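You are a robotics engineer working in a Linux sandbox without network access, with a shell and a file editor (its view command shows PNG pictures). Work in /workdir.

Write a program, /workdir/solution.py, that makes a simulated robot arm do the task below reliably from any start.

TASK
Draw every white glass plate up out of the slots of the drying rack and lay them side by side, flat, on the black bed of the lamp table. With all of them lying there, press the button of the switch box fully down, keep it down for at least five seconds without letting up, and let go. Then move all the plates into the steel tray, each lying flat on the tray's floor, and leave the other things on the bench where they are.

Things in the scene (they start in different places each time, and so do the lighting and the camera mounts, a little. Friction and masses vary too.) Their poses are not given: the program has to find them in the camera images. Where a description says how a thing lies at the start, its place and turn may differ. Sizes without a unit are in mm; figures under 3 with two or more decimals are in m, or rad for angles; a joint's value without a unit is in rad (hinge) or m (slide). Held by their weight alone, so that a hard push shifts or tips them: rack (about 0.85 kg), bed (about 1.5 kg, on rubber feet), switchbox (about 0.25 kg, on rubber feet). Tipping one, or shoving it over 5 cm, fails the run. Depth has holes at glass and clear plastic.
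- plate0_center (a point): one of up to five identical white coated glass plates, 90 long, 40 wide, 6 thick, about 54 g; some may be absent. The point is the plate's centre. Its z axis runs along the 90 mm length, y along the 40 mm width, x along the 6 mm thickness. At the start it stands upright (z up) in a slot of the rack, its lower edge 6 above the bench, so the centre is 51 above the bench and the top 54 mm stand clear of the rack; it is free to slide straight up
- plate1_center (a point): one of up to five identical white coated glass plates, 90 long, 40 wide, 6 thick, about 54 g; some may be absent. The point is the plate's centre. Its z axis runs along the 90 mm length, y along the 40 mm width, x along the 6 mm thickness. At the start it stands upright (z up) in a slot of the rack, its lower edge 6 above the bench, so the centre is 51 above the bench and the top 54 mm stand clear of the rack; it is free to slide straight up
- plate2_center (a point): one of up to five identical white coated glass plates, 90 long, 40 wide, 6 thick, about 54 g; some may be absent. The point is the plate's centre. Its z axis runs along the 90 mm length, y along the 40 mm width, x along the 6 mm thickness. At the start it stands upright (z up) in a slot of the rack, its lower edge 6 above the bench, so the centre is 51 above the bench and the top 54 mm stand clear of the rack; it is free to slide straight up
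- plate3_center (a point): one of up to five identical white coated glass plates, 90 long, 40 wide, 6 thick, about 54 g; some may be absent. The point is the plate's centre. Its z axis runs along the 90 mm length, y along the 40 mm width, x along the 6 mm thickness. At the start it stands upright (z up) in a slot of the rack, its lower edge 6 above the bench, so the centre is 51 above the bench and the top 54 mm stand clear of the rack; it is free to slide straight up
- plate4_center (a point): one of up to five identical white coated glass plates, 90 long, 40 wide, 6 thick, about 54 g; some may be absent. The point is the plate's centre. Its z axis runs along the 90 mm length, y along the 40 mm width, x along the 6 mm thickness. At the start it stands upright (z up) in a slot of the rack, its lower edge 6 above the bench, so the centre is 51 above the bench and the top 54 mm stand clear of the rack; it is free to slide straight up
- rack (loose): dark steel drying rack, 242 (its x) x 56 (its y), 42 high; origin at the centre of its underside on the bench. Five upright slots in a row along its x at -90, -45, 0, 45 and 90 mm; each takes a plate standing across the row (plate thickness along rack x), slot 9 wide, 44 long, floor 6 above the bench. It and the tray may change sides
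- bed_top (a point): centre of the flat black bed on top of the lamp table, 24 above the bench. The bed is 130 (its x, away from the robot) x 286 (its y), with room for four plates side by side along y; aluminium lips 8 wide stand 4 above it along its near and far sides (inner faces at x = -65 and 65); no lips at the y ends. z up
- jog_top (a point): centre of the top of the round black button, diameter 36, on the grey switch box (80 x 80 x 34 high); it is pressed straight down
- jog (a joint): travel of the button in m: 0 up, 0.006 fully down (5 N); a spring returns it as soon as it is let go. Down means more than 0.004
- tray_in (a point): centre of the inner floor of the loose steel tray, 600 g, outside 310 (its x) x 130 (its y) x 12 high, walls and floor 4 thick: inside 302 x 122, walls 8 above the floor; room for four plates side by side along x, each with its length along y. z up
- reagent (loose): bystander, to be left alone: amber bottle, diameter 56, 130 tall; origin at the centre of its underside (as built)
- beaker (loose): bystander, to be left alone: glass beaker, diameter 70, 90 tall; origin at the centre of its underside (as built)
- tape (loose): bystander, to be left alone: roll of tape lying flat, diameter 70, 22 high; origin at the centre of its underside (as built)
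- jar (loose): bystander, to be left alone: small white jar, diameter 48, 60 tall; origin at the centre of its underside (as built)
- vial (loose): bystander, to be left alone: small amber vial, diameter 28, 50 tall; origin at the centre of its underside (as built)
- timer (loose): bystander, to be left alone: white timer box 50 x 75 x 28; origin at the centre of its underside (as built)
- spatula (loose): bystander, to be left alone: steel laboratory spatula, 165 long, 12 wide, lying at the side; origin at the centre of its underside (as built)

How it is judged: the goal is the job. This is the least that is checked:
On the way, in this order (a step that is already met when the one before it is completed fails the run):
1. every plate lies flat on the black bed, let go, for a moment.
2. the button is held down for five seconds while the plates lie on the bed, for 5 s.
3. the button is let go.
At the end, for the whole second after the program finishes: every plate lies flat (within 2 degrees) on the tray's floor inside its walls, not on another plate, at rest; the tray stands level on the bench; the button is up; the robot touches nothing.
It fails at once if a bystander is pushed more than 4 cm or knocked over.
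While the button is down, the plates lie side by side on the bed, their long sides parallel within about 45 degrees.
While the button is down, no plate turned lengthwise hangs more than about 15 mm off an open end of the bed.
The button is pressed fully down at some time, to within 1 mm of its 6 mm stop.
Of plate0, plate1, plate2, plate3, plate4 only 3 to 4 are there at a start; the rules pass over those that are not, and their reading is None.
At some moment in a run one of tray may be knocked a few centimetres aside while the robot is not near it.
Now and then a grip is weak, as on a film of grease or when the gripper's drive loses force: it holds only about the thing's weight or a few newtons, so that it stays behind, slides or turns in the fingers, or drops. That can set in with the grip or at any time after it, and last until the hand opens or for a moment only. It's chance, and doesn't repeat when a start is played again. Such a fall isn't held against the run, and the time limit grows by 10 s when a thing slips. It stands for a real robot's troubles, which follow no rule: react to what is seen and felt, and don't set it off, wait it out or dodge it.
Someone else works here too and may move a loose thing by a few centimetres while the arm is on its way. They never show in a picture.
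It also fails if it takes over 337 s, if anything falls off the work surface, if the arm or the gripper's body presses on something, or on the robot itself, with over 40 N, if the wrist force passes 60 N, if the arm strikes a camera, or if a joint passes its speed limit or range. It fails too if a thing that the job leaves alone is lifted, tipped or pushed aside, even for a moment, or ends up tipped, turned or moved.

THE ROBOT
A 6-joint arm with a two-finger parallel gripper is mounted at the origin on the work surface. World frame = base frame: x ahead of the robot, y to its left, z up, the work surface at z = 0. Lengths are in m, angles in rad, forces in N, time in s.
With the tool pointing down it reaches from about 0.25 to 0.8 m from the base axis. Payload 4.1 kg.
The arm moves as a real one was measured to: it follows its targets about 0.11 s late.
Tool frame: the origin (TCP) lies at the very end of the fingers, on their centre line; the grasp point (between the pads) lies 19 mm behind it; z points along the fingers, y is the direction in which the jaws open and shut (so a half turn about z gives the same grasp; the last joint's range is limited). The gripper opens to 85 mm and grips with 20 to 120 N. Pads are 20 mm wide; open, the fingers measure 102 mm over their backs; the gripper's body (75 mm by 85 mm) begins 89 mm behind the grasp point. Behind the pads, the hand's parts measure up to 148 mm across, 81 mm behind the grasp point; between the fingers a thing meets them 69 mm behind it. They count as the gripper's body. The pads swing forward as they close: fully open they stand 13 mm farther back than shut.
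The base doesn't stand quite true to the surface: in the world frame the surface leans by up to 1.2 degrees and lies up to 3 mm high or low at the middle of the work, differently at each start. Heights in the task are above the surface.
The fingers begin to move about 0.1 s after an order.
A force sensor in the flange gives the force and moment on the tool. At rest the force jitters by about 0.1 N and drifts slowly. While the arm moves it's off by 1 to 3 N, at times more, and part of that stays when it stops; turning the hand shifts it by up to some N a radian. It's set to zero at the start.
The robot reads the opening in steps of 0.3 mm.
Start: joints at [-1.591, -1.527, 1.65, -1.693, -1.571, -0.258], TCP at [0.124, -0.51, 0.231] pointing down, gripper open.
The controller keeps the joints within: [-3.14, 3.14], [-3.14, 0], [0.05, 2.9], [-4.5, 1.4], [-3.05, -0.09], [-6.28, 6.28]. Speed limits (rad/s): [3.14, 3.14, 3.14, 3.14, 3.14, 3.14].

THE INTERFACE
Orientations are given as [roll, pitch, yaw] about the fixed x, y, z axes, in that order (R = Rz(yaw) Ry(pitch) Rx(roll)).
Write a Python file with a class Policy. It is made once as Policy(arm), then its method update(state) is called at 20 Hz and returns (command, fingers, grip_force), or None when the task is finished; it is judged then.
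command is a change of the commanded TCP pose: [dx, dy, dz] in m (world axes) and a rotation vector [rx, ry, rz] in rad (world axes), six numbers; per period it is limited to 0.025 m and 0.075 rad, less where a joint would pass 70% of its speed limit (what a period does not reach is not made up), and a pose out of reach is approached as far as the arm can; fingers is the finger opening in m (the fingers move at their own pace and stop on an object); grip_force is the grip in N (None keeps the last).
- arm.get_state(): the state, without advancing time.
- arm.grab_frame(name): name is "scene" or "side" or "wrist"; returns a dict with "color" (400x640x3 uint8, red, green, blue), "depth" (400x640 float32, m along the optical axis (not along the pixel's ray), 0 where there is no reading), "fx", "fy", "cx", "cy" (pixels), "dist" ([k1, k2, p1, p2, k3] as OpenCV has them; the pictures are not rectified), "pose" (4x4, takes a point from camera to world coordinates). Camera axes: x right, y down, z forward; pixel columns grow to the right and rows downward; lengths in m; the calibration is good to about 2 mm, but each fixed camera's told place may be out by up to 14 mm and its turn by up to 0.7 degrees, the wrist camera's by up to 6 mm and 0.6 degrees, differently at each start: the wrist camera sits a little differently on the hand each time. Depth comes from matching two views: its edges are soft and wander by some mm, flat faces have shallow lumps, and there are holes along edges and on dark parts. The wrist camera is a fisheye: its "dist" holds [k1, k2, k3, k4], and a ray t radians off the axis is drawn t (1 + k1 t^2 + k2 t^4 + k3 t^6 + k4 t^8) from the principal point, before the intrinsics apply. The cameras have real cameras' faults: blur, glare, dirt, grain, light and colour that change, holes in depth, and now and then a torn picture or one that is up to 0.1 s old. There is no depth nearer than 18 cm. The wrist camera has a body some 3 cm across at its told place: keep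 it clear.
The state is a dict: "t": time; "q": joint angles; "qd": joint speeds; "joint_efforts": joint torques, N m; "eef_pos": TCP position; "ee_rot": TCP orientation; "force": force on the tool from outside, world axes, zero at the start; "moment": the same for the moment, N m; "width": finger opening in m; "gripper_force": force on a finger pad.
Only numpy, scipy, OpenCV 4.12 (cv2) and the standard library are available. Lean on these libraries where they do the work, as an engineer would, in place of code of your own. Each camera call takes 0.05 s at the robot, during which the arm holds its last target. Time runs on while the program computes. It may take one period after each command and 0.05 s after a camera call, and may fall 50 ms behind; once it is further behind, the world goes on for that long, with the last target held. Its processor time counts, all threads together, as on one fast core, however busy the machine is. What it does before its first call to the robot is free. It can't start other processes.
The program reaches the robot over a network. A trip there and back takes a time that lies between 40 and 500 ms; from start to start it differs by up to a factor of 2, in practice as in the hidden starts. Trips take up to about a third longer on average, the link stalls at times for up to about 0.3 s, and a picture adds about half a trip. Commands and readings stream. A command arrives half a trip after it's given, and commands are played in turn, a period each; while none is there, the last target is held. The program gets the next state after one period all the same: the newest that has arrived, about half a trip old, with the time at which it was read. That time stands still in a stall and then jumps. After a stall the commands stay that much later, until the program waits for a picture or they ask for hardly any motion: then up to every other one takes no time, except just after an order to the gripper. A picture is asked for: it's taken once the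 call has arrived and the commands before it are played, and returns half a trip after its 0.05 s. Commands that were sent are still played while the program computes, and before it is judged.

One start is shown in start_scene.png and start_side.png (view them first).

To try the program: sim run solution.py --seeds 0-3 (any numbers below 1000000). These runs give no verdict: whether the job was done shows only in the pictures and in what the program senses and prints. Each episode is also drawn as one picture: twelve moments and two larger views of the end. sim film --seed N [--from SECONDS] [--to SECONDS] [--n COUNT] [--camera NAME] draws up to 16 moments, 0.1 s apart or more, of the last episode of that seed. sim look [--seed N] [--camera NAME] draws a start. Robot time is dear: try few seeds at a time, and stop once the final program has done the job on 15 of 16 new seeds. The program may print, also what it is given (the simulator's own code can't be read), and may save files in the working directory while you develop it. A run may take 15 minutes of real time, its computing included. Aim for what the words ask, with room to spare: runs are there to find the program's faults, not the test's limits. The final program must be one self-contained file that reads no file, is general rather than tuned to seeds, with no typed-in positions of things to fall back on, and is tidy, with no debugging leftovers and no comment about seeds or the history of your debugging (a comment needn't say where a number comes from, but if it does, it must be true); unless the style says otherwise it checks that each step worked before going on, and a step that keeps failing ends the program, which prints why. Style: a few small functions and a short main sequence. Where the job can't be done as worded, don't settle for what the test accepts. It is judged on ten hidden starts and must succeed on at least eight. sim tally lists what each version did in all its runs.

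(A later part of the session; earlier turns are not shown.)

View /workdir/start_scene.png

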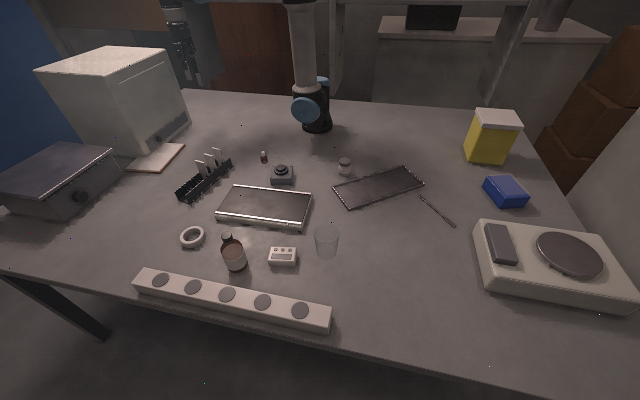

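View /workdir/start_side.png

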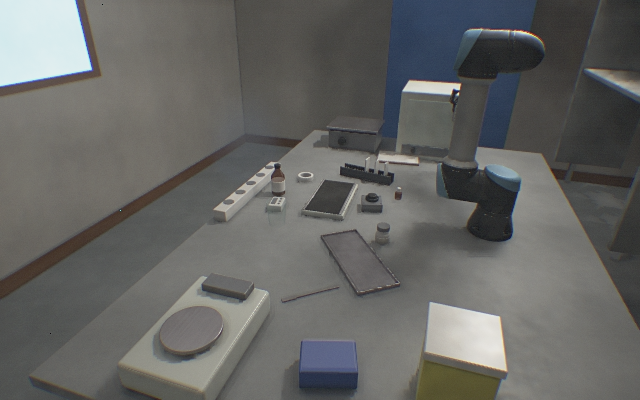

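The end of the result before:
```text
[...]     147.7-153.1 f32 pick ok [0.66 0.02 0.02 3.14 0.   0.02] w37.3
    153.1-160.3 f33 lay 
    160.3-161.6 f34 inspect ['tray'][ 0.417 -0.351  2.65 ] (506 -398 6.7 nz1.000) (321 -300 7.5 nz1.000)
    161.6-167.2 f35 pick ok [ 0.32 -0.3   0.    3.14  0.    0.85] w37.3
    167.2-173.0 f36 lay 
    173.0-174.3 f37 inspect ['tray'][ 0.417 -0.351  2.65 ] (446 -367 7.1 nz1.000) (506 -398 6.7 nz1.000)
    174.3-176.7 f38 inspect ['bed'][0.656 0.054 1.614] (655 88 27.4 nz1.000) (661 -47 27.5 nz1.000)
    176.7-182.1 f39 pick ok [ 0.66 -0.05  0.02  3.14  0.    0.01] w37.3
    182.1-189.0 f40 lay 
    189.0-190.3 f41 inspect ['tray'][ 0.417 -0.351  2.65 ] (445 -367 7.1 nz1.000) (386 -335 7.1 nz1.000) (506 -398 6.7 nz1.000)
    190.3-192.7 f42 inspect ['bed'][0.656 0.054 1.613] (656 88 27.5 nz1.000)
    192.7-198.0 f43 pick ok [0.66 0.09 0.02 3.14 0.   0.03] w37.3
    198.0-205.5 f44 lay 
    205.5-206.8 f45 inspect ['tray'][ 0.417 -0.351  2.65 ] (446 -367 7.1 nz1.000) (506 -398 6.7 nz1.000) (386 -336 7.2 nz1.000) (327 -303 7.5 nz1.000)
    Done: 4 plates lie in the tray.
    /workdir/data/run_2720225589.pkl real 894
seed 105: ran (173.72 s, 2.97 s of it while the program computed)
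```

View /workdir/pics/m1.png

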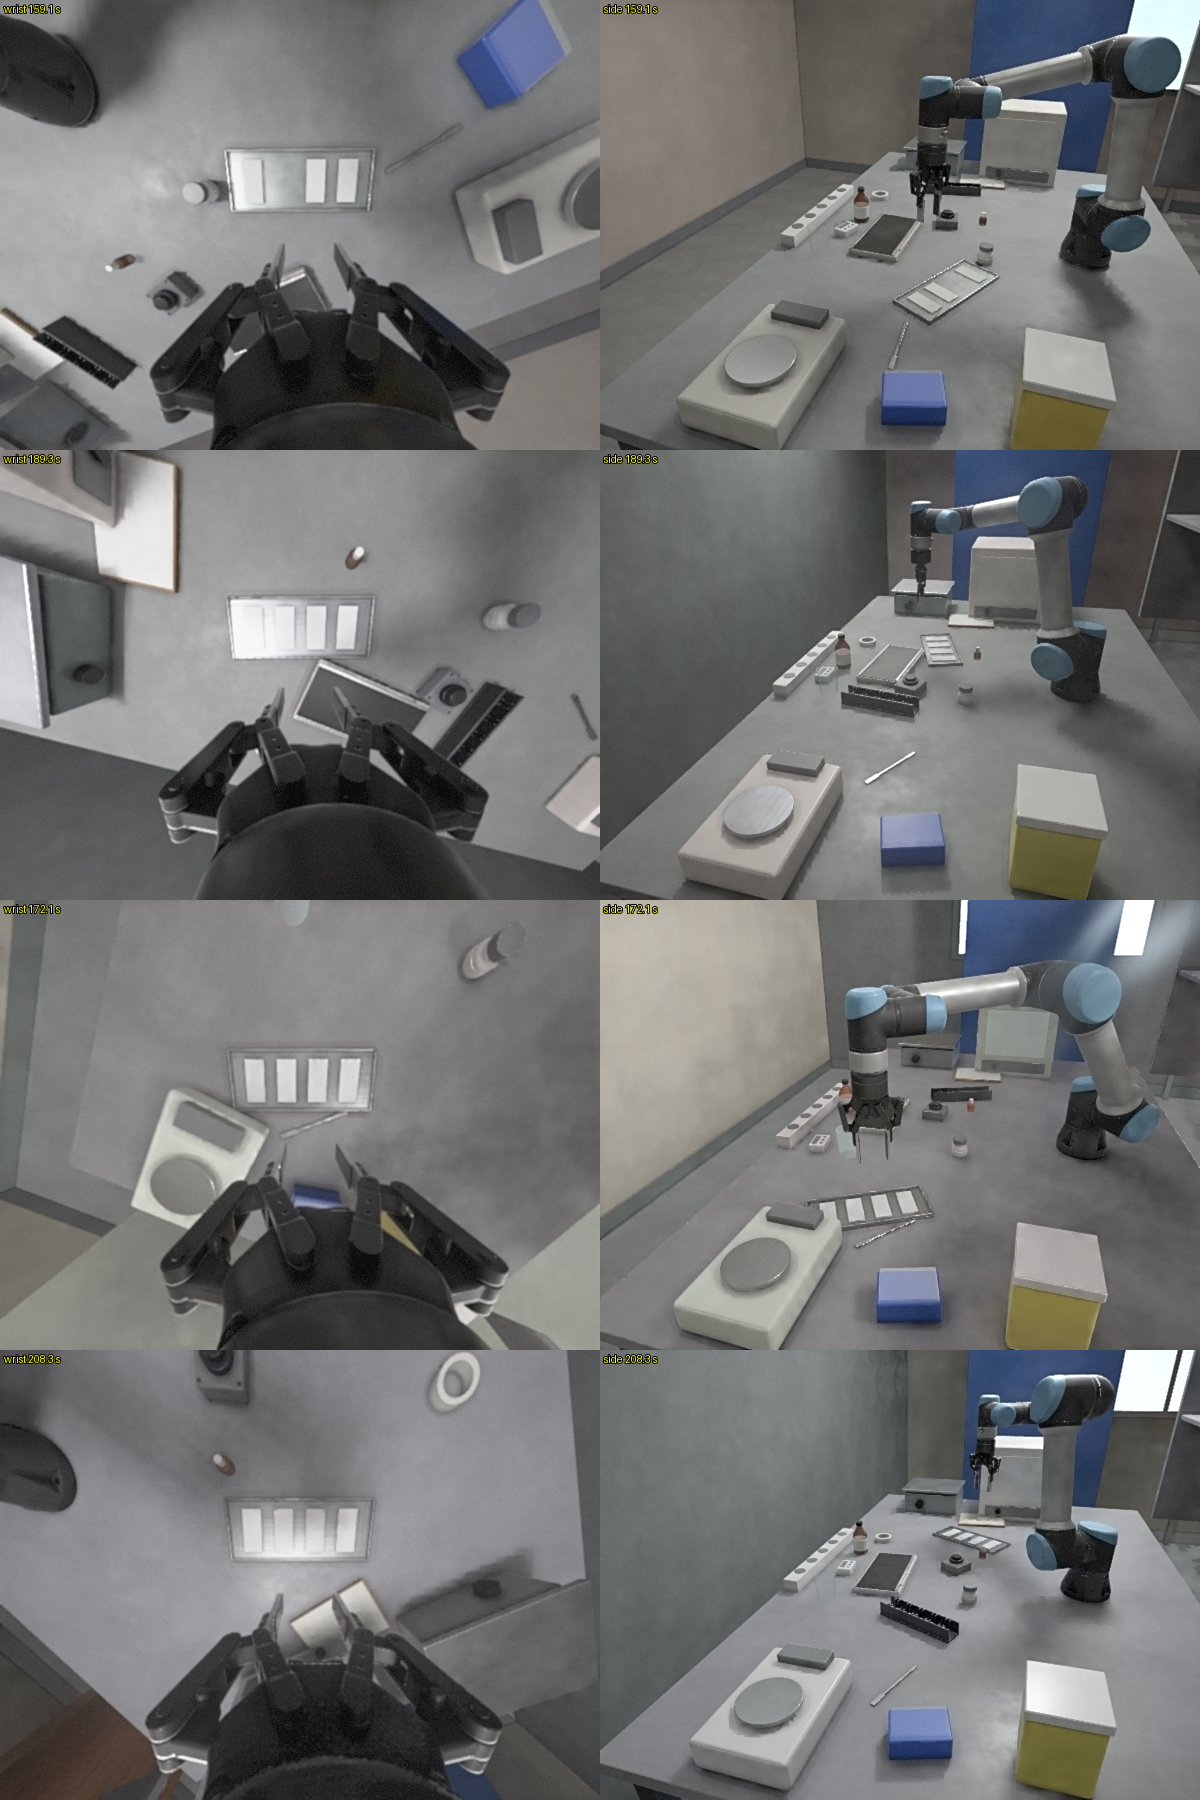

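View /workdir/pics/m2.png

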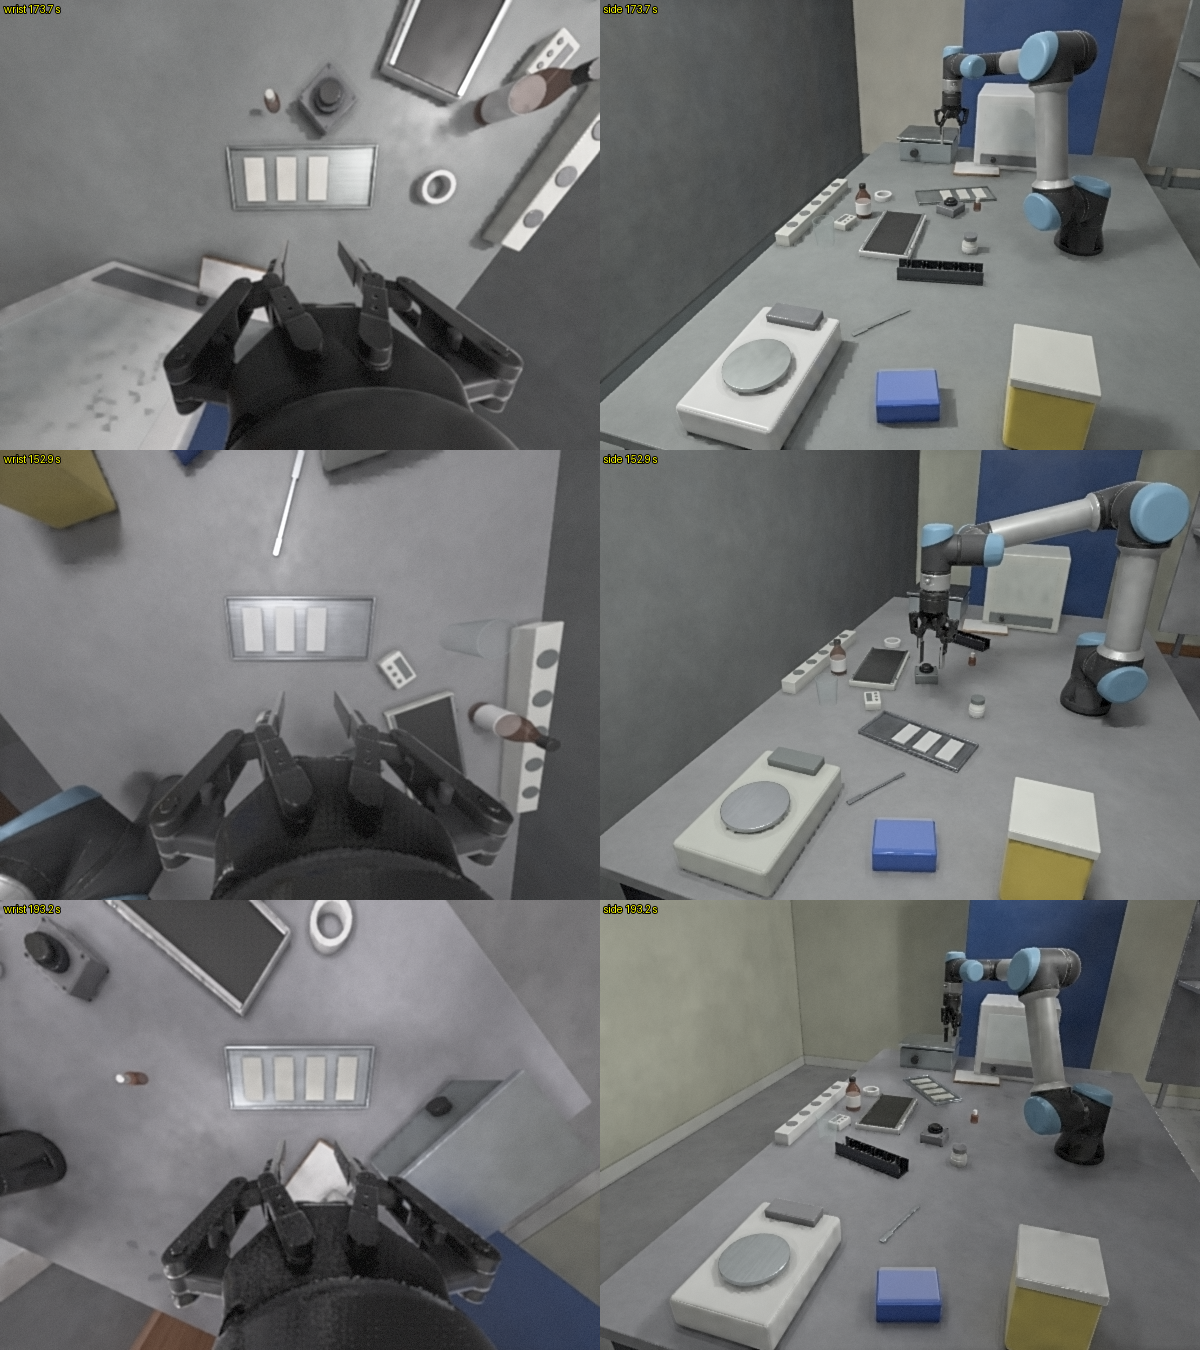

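```bash
cd /workdir; sim film --seed 103 --from 34.9 --to 36.4 --n 4 --camera side; ls -t pics | head -3; sim film --seed 101 --from 31.9 --to 33.4 --n 4 --camera side;  ls -t pics | head -3
```

```text
picture: /workdir/pics/part_1_103.png
part_1_103.png
m2.png
m1.png
picture: /workdir/pics/part_2_101.png
part_2_101.png
part_1_103.png
m2.png
```

View /workdir/pics/part_1_103.png

View /workdir/pics/part_2_101.png

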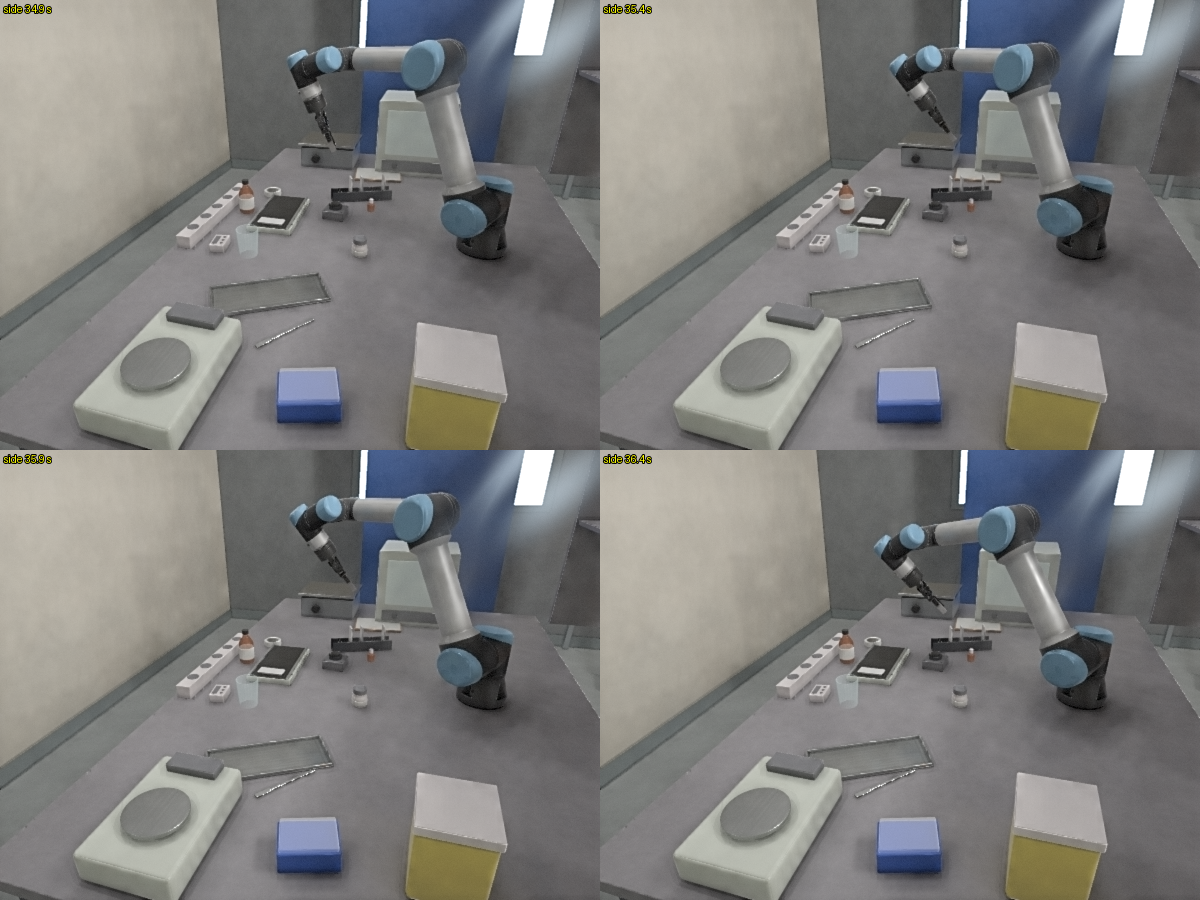

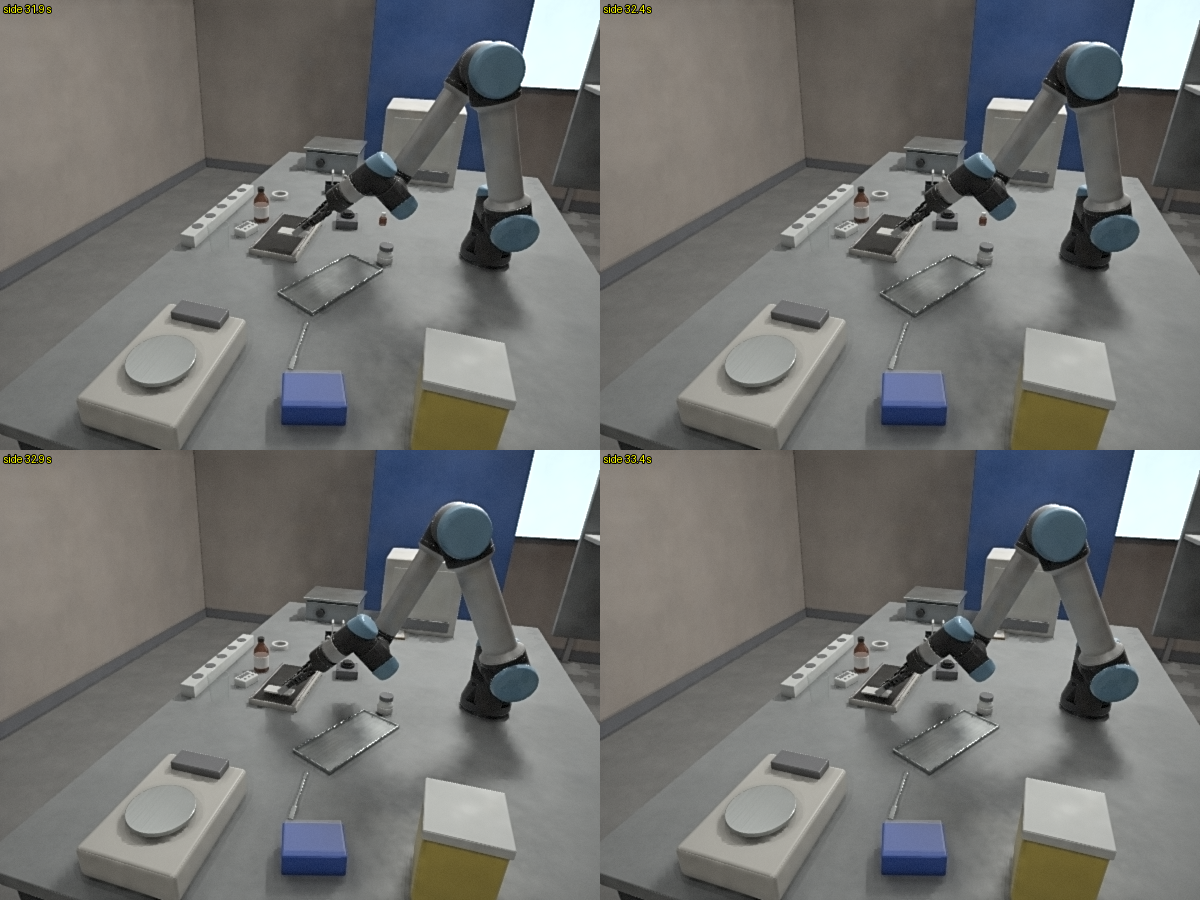

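```bash
cd /workdir; mkdir -p pics/d; declare -A T=([100]=159.4 [101]=159.1 [102]=189.2 [103]=172.1 [104]=208.3 [105]=173.7 [106]=152.9 [107]=193.1); for s in 100 101 102 103 104 105 106 107; do for c in scene side; do f=$(sim film --seed $s --from 0 --to ${T[$s]} --n 2 --camera $c | sed 's/picture: //'); cp $f pics/d/${s}_$c.png; done; done; python3 -c "
import cv2;print(cv2.imread('pics/d/100_side.png').shape)"
```

```text
(450, 1200, 3)
```

```bash
cd /workdir; cat > dev/diff.py <<'E'
import cv2,numpy as np,sys
def d(s,c):
    im=cv2.imread(f'pics/d/{s}_{c}.png'); a,b=[cv2.cvtColor(x,cv2.COLOR_BGR2GRAY).astype(np.float32) for x in (im[:,:600],im[:,600:])]
    n=lambda x:(cv2.GaussianBlur(x,(0,0),.7)/ (cv2.GaussianBlur(x,(0,0),12)+5))*128
    a,b=n(a),n(b); o=np.dstack([b,b,a]); o=128+(o-128)*1.6
    return o.clip(0,255).astype(np.uint8)
seeds=sys.argv[1:]
rows=[]
for s in seeds:
    r=np.hstack([cv2.resize(d(s,'scene')[150:400,60:540],None,fx=2,fy=2,interpolation=cv2.INTER_CUBIC),cv2.resize(d(s,'side')[150:400,150:450],None,fx=2,fy=2,interpolation=cv2.INTER_CUBIC)])
    cv2.putText(r,s,(5,25),0,.8,(0,255,255),2); rows.append(r)
cv2.imwrite('pics/diff_%s.png'%seeds[0],np.vstack(rows))
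E
python3 dev/diff.py 100 101 102; python3 dev/diff.py 103 104 105; python3 dev/diff.py 106 107
```

View /workdir/pics/diff_100.png

View /workdir/pics/diff_103.png

View /workdir/pics/diff_106.png

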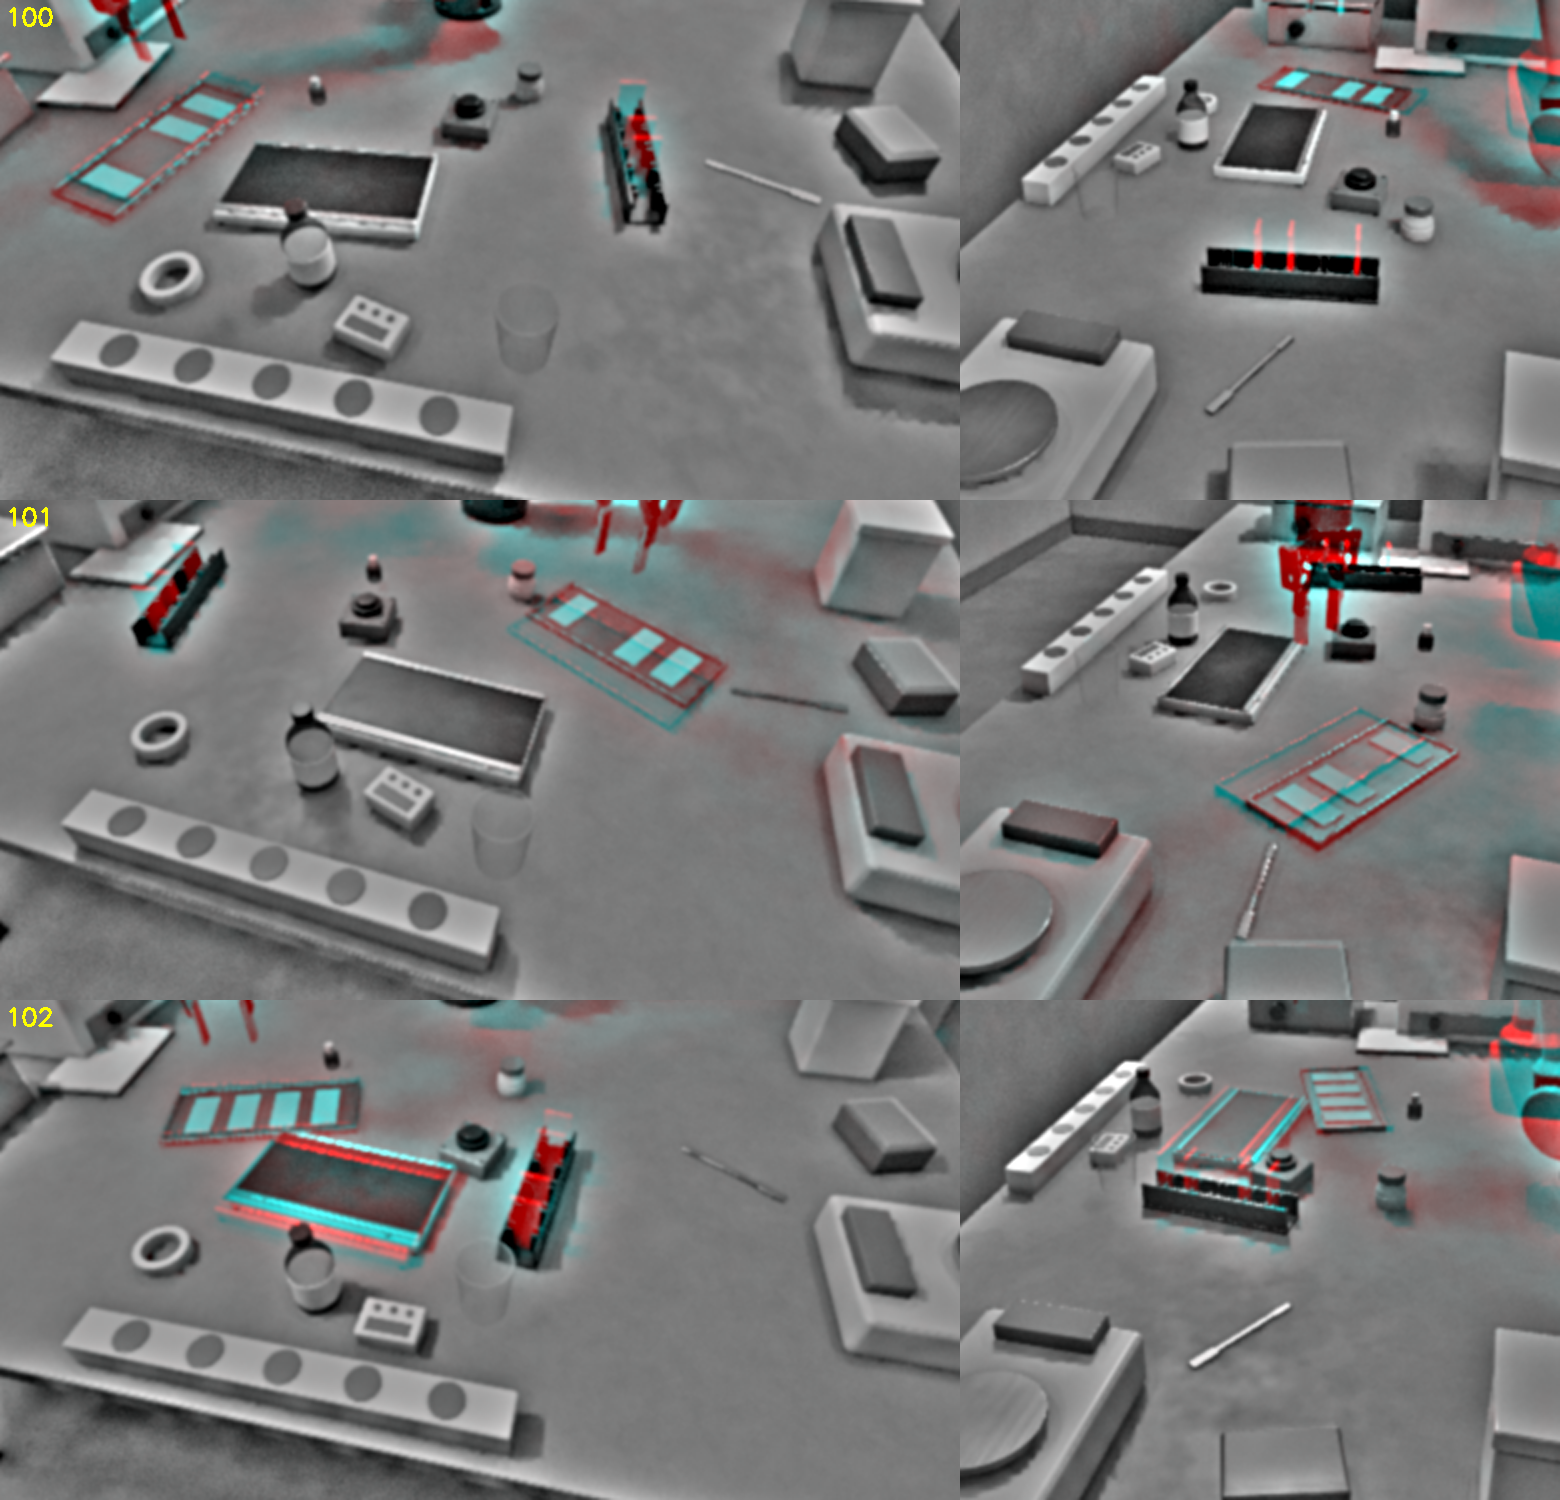

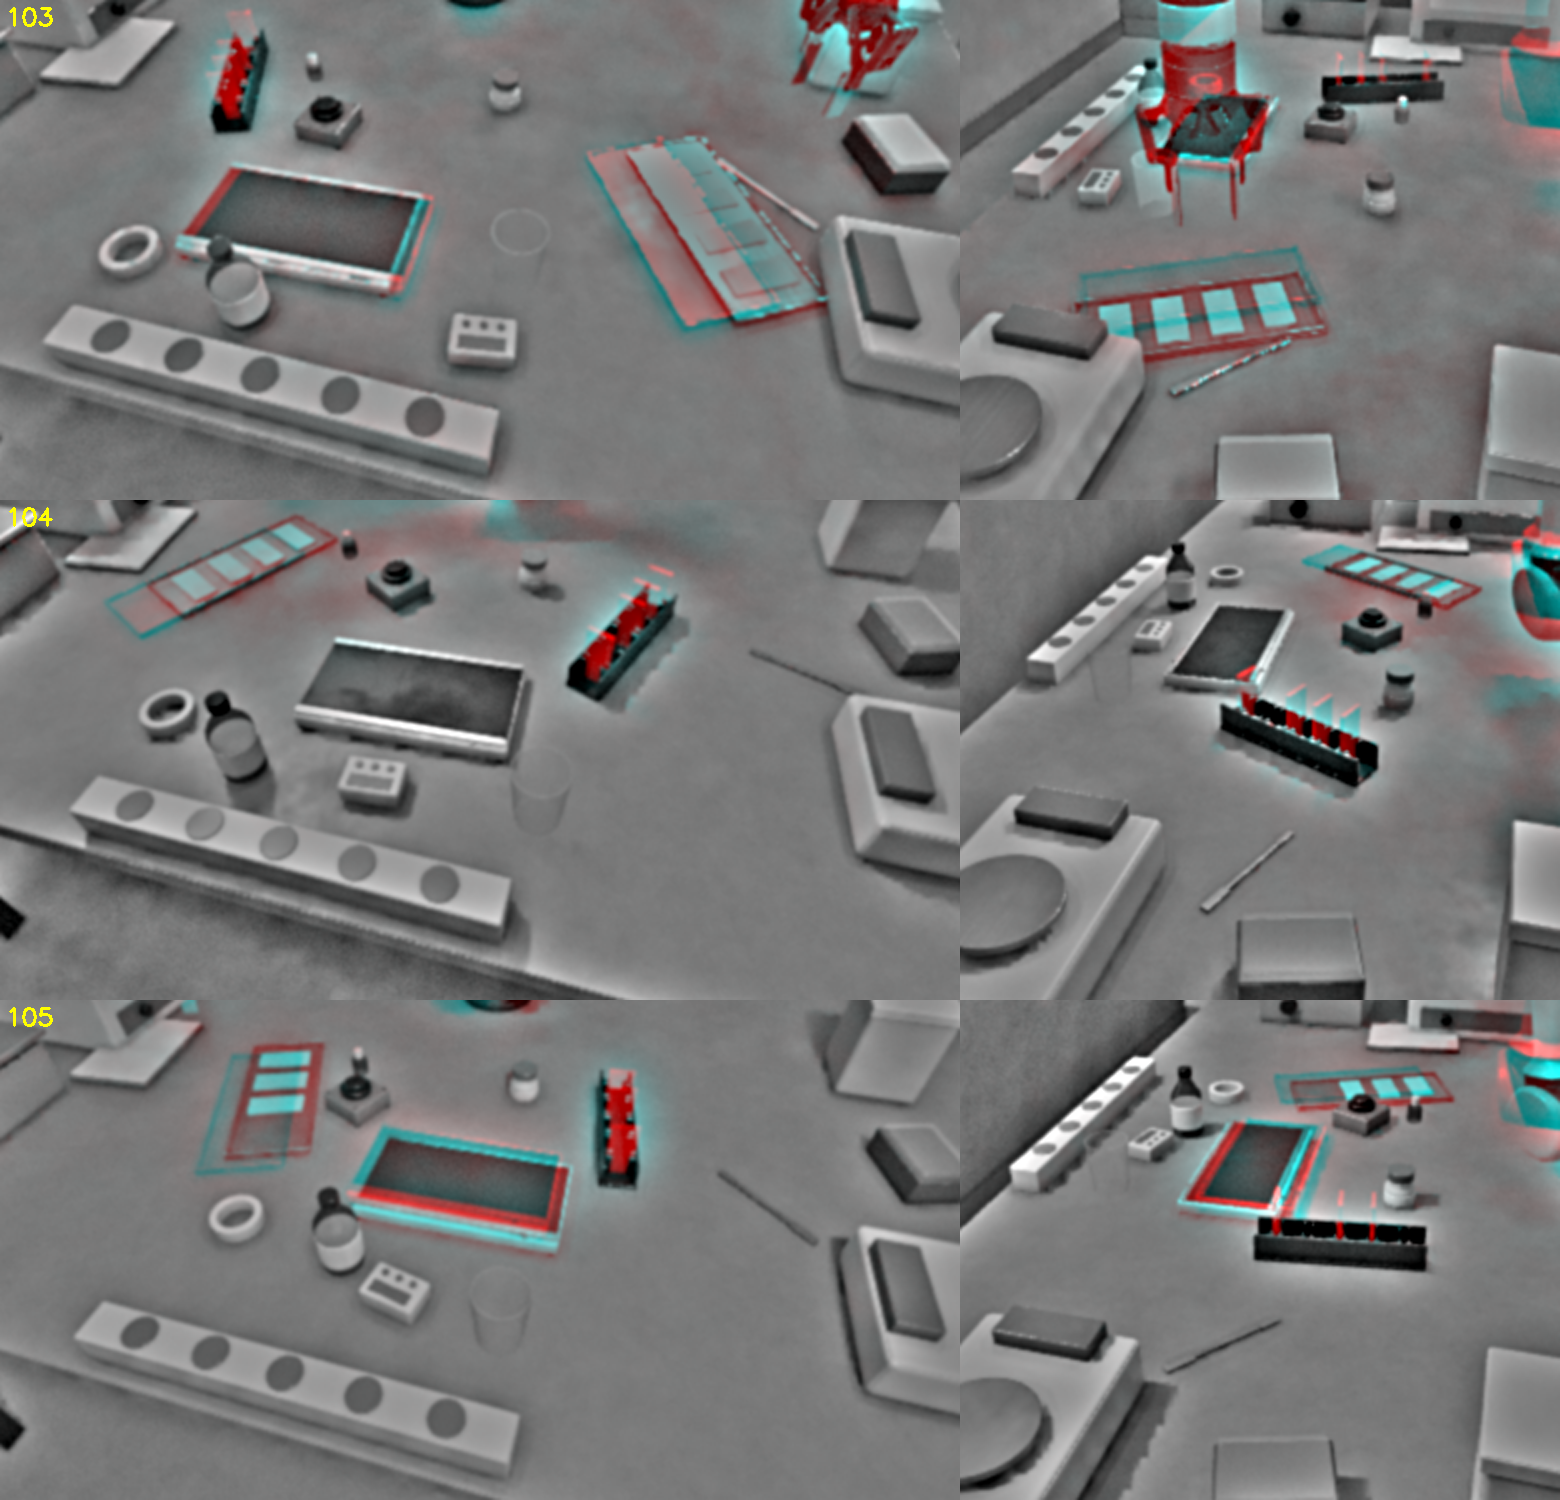

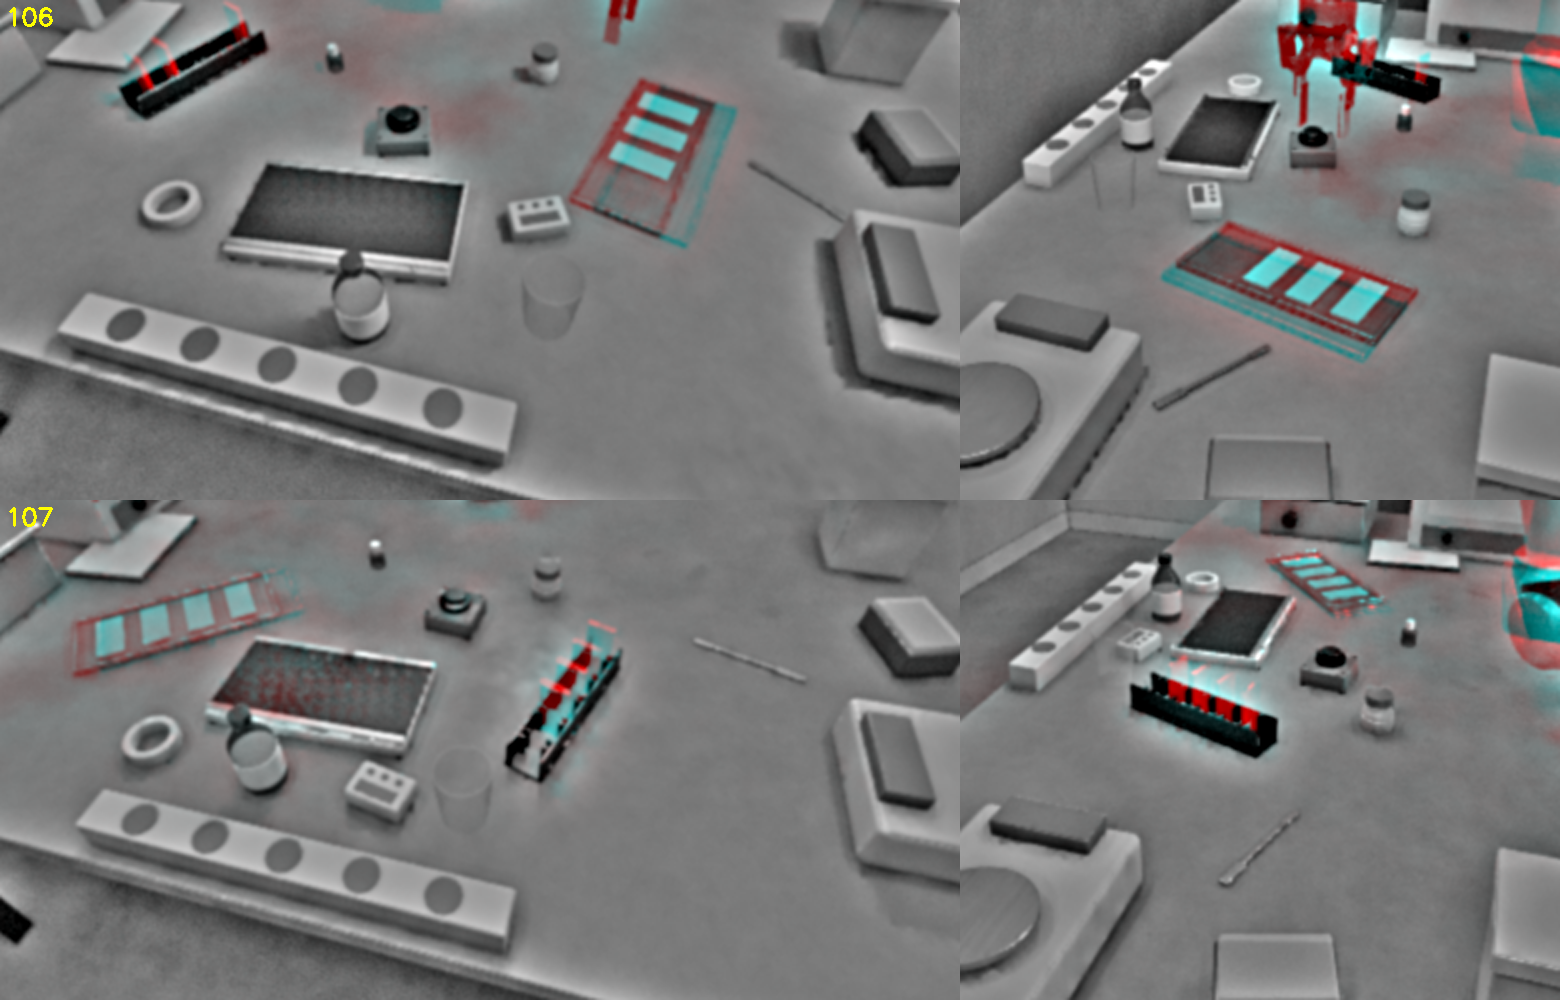

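```bash
cd /workdir; for p in "a 0 35.0" "b 35.0 36.4" "c 36.4 172.1"; do set -- $p; for c in side scene; do f=$(sim film --seed 103 --from $2 --to $3 --n 2 --camera $c | sed 's/picture: //'); cp $f pics/d/z$1_$c.png; done; done
python3 - <<'E'
import cv2,numpy as np
rows=[]
for k,t in zip('abc',('0->35.0','35.0->36.4','36.4->172')):
    r=[]
    for c,(y0,y1,x0,x1) in (('side',(305,355,245,335)),('scene',(220,270,405,495))):
        im=cv2.imread(f'pics/d/z{k}_{c}.png'); a,b=[cv2.cvtColor(x,cv2.COLOR_BGR2GRAY).astype(np.float32) for x in (im[:,:600],im[:,600:])]
        a,b=[x[y0:y1,x0:x1] for x in (a,b)]; a=a/np.median(a)*110;b=b/np.median(b)*110
        r.append(cv2.resize((110+(np.dstack([b,b,a])-110)*1.6).clip(0,255).astype(np.uint8),None,fx=8,fy=8,interpolation=cv2.INTER_CUBIC))
    r=np.hstack(r);cv2.putText(r,t,(5,25),0,.8,(0,255,255),2);rows.append(r)
cv2.imwrite('pics/z.png',np.vstack(rows))
E
```

View /workdir/pics/z.png

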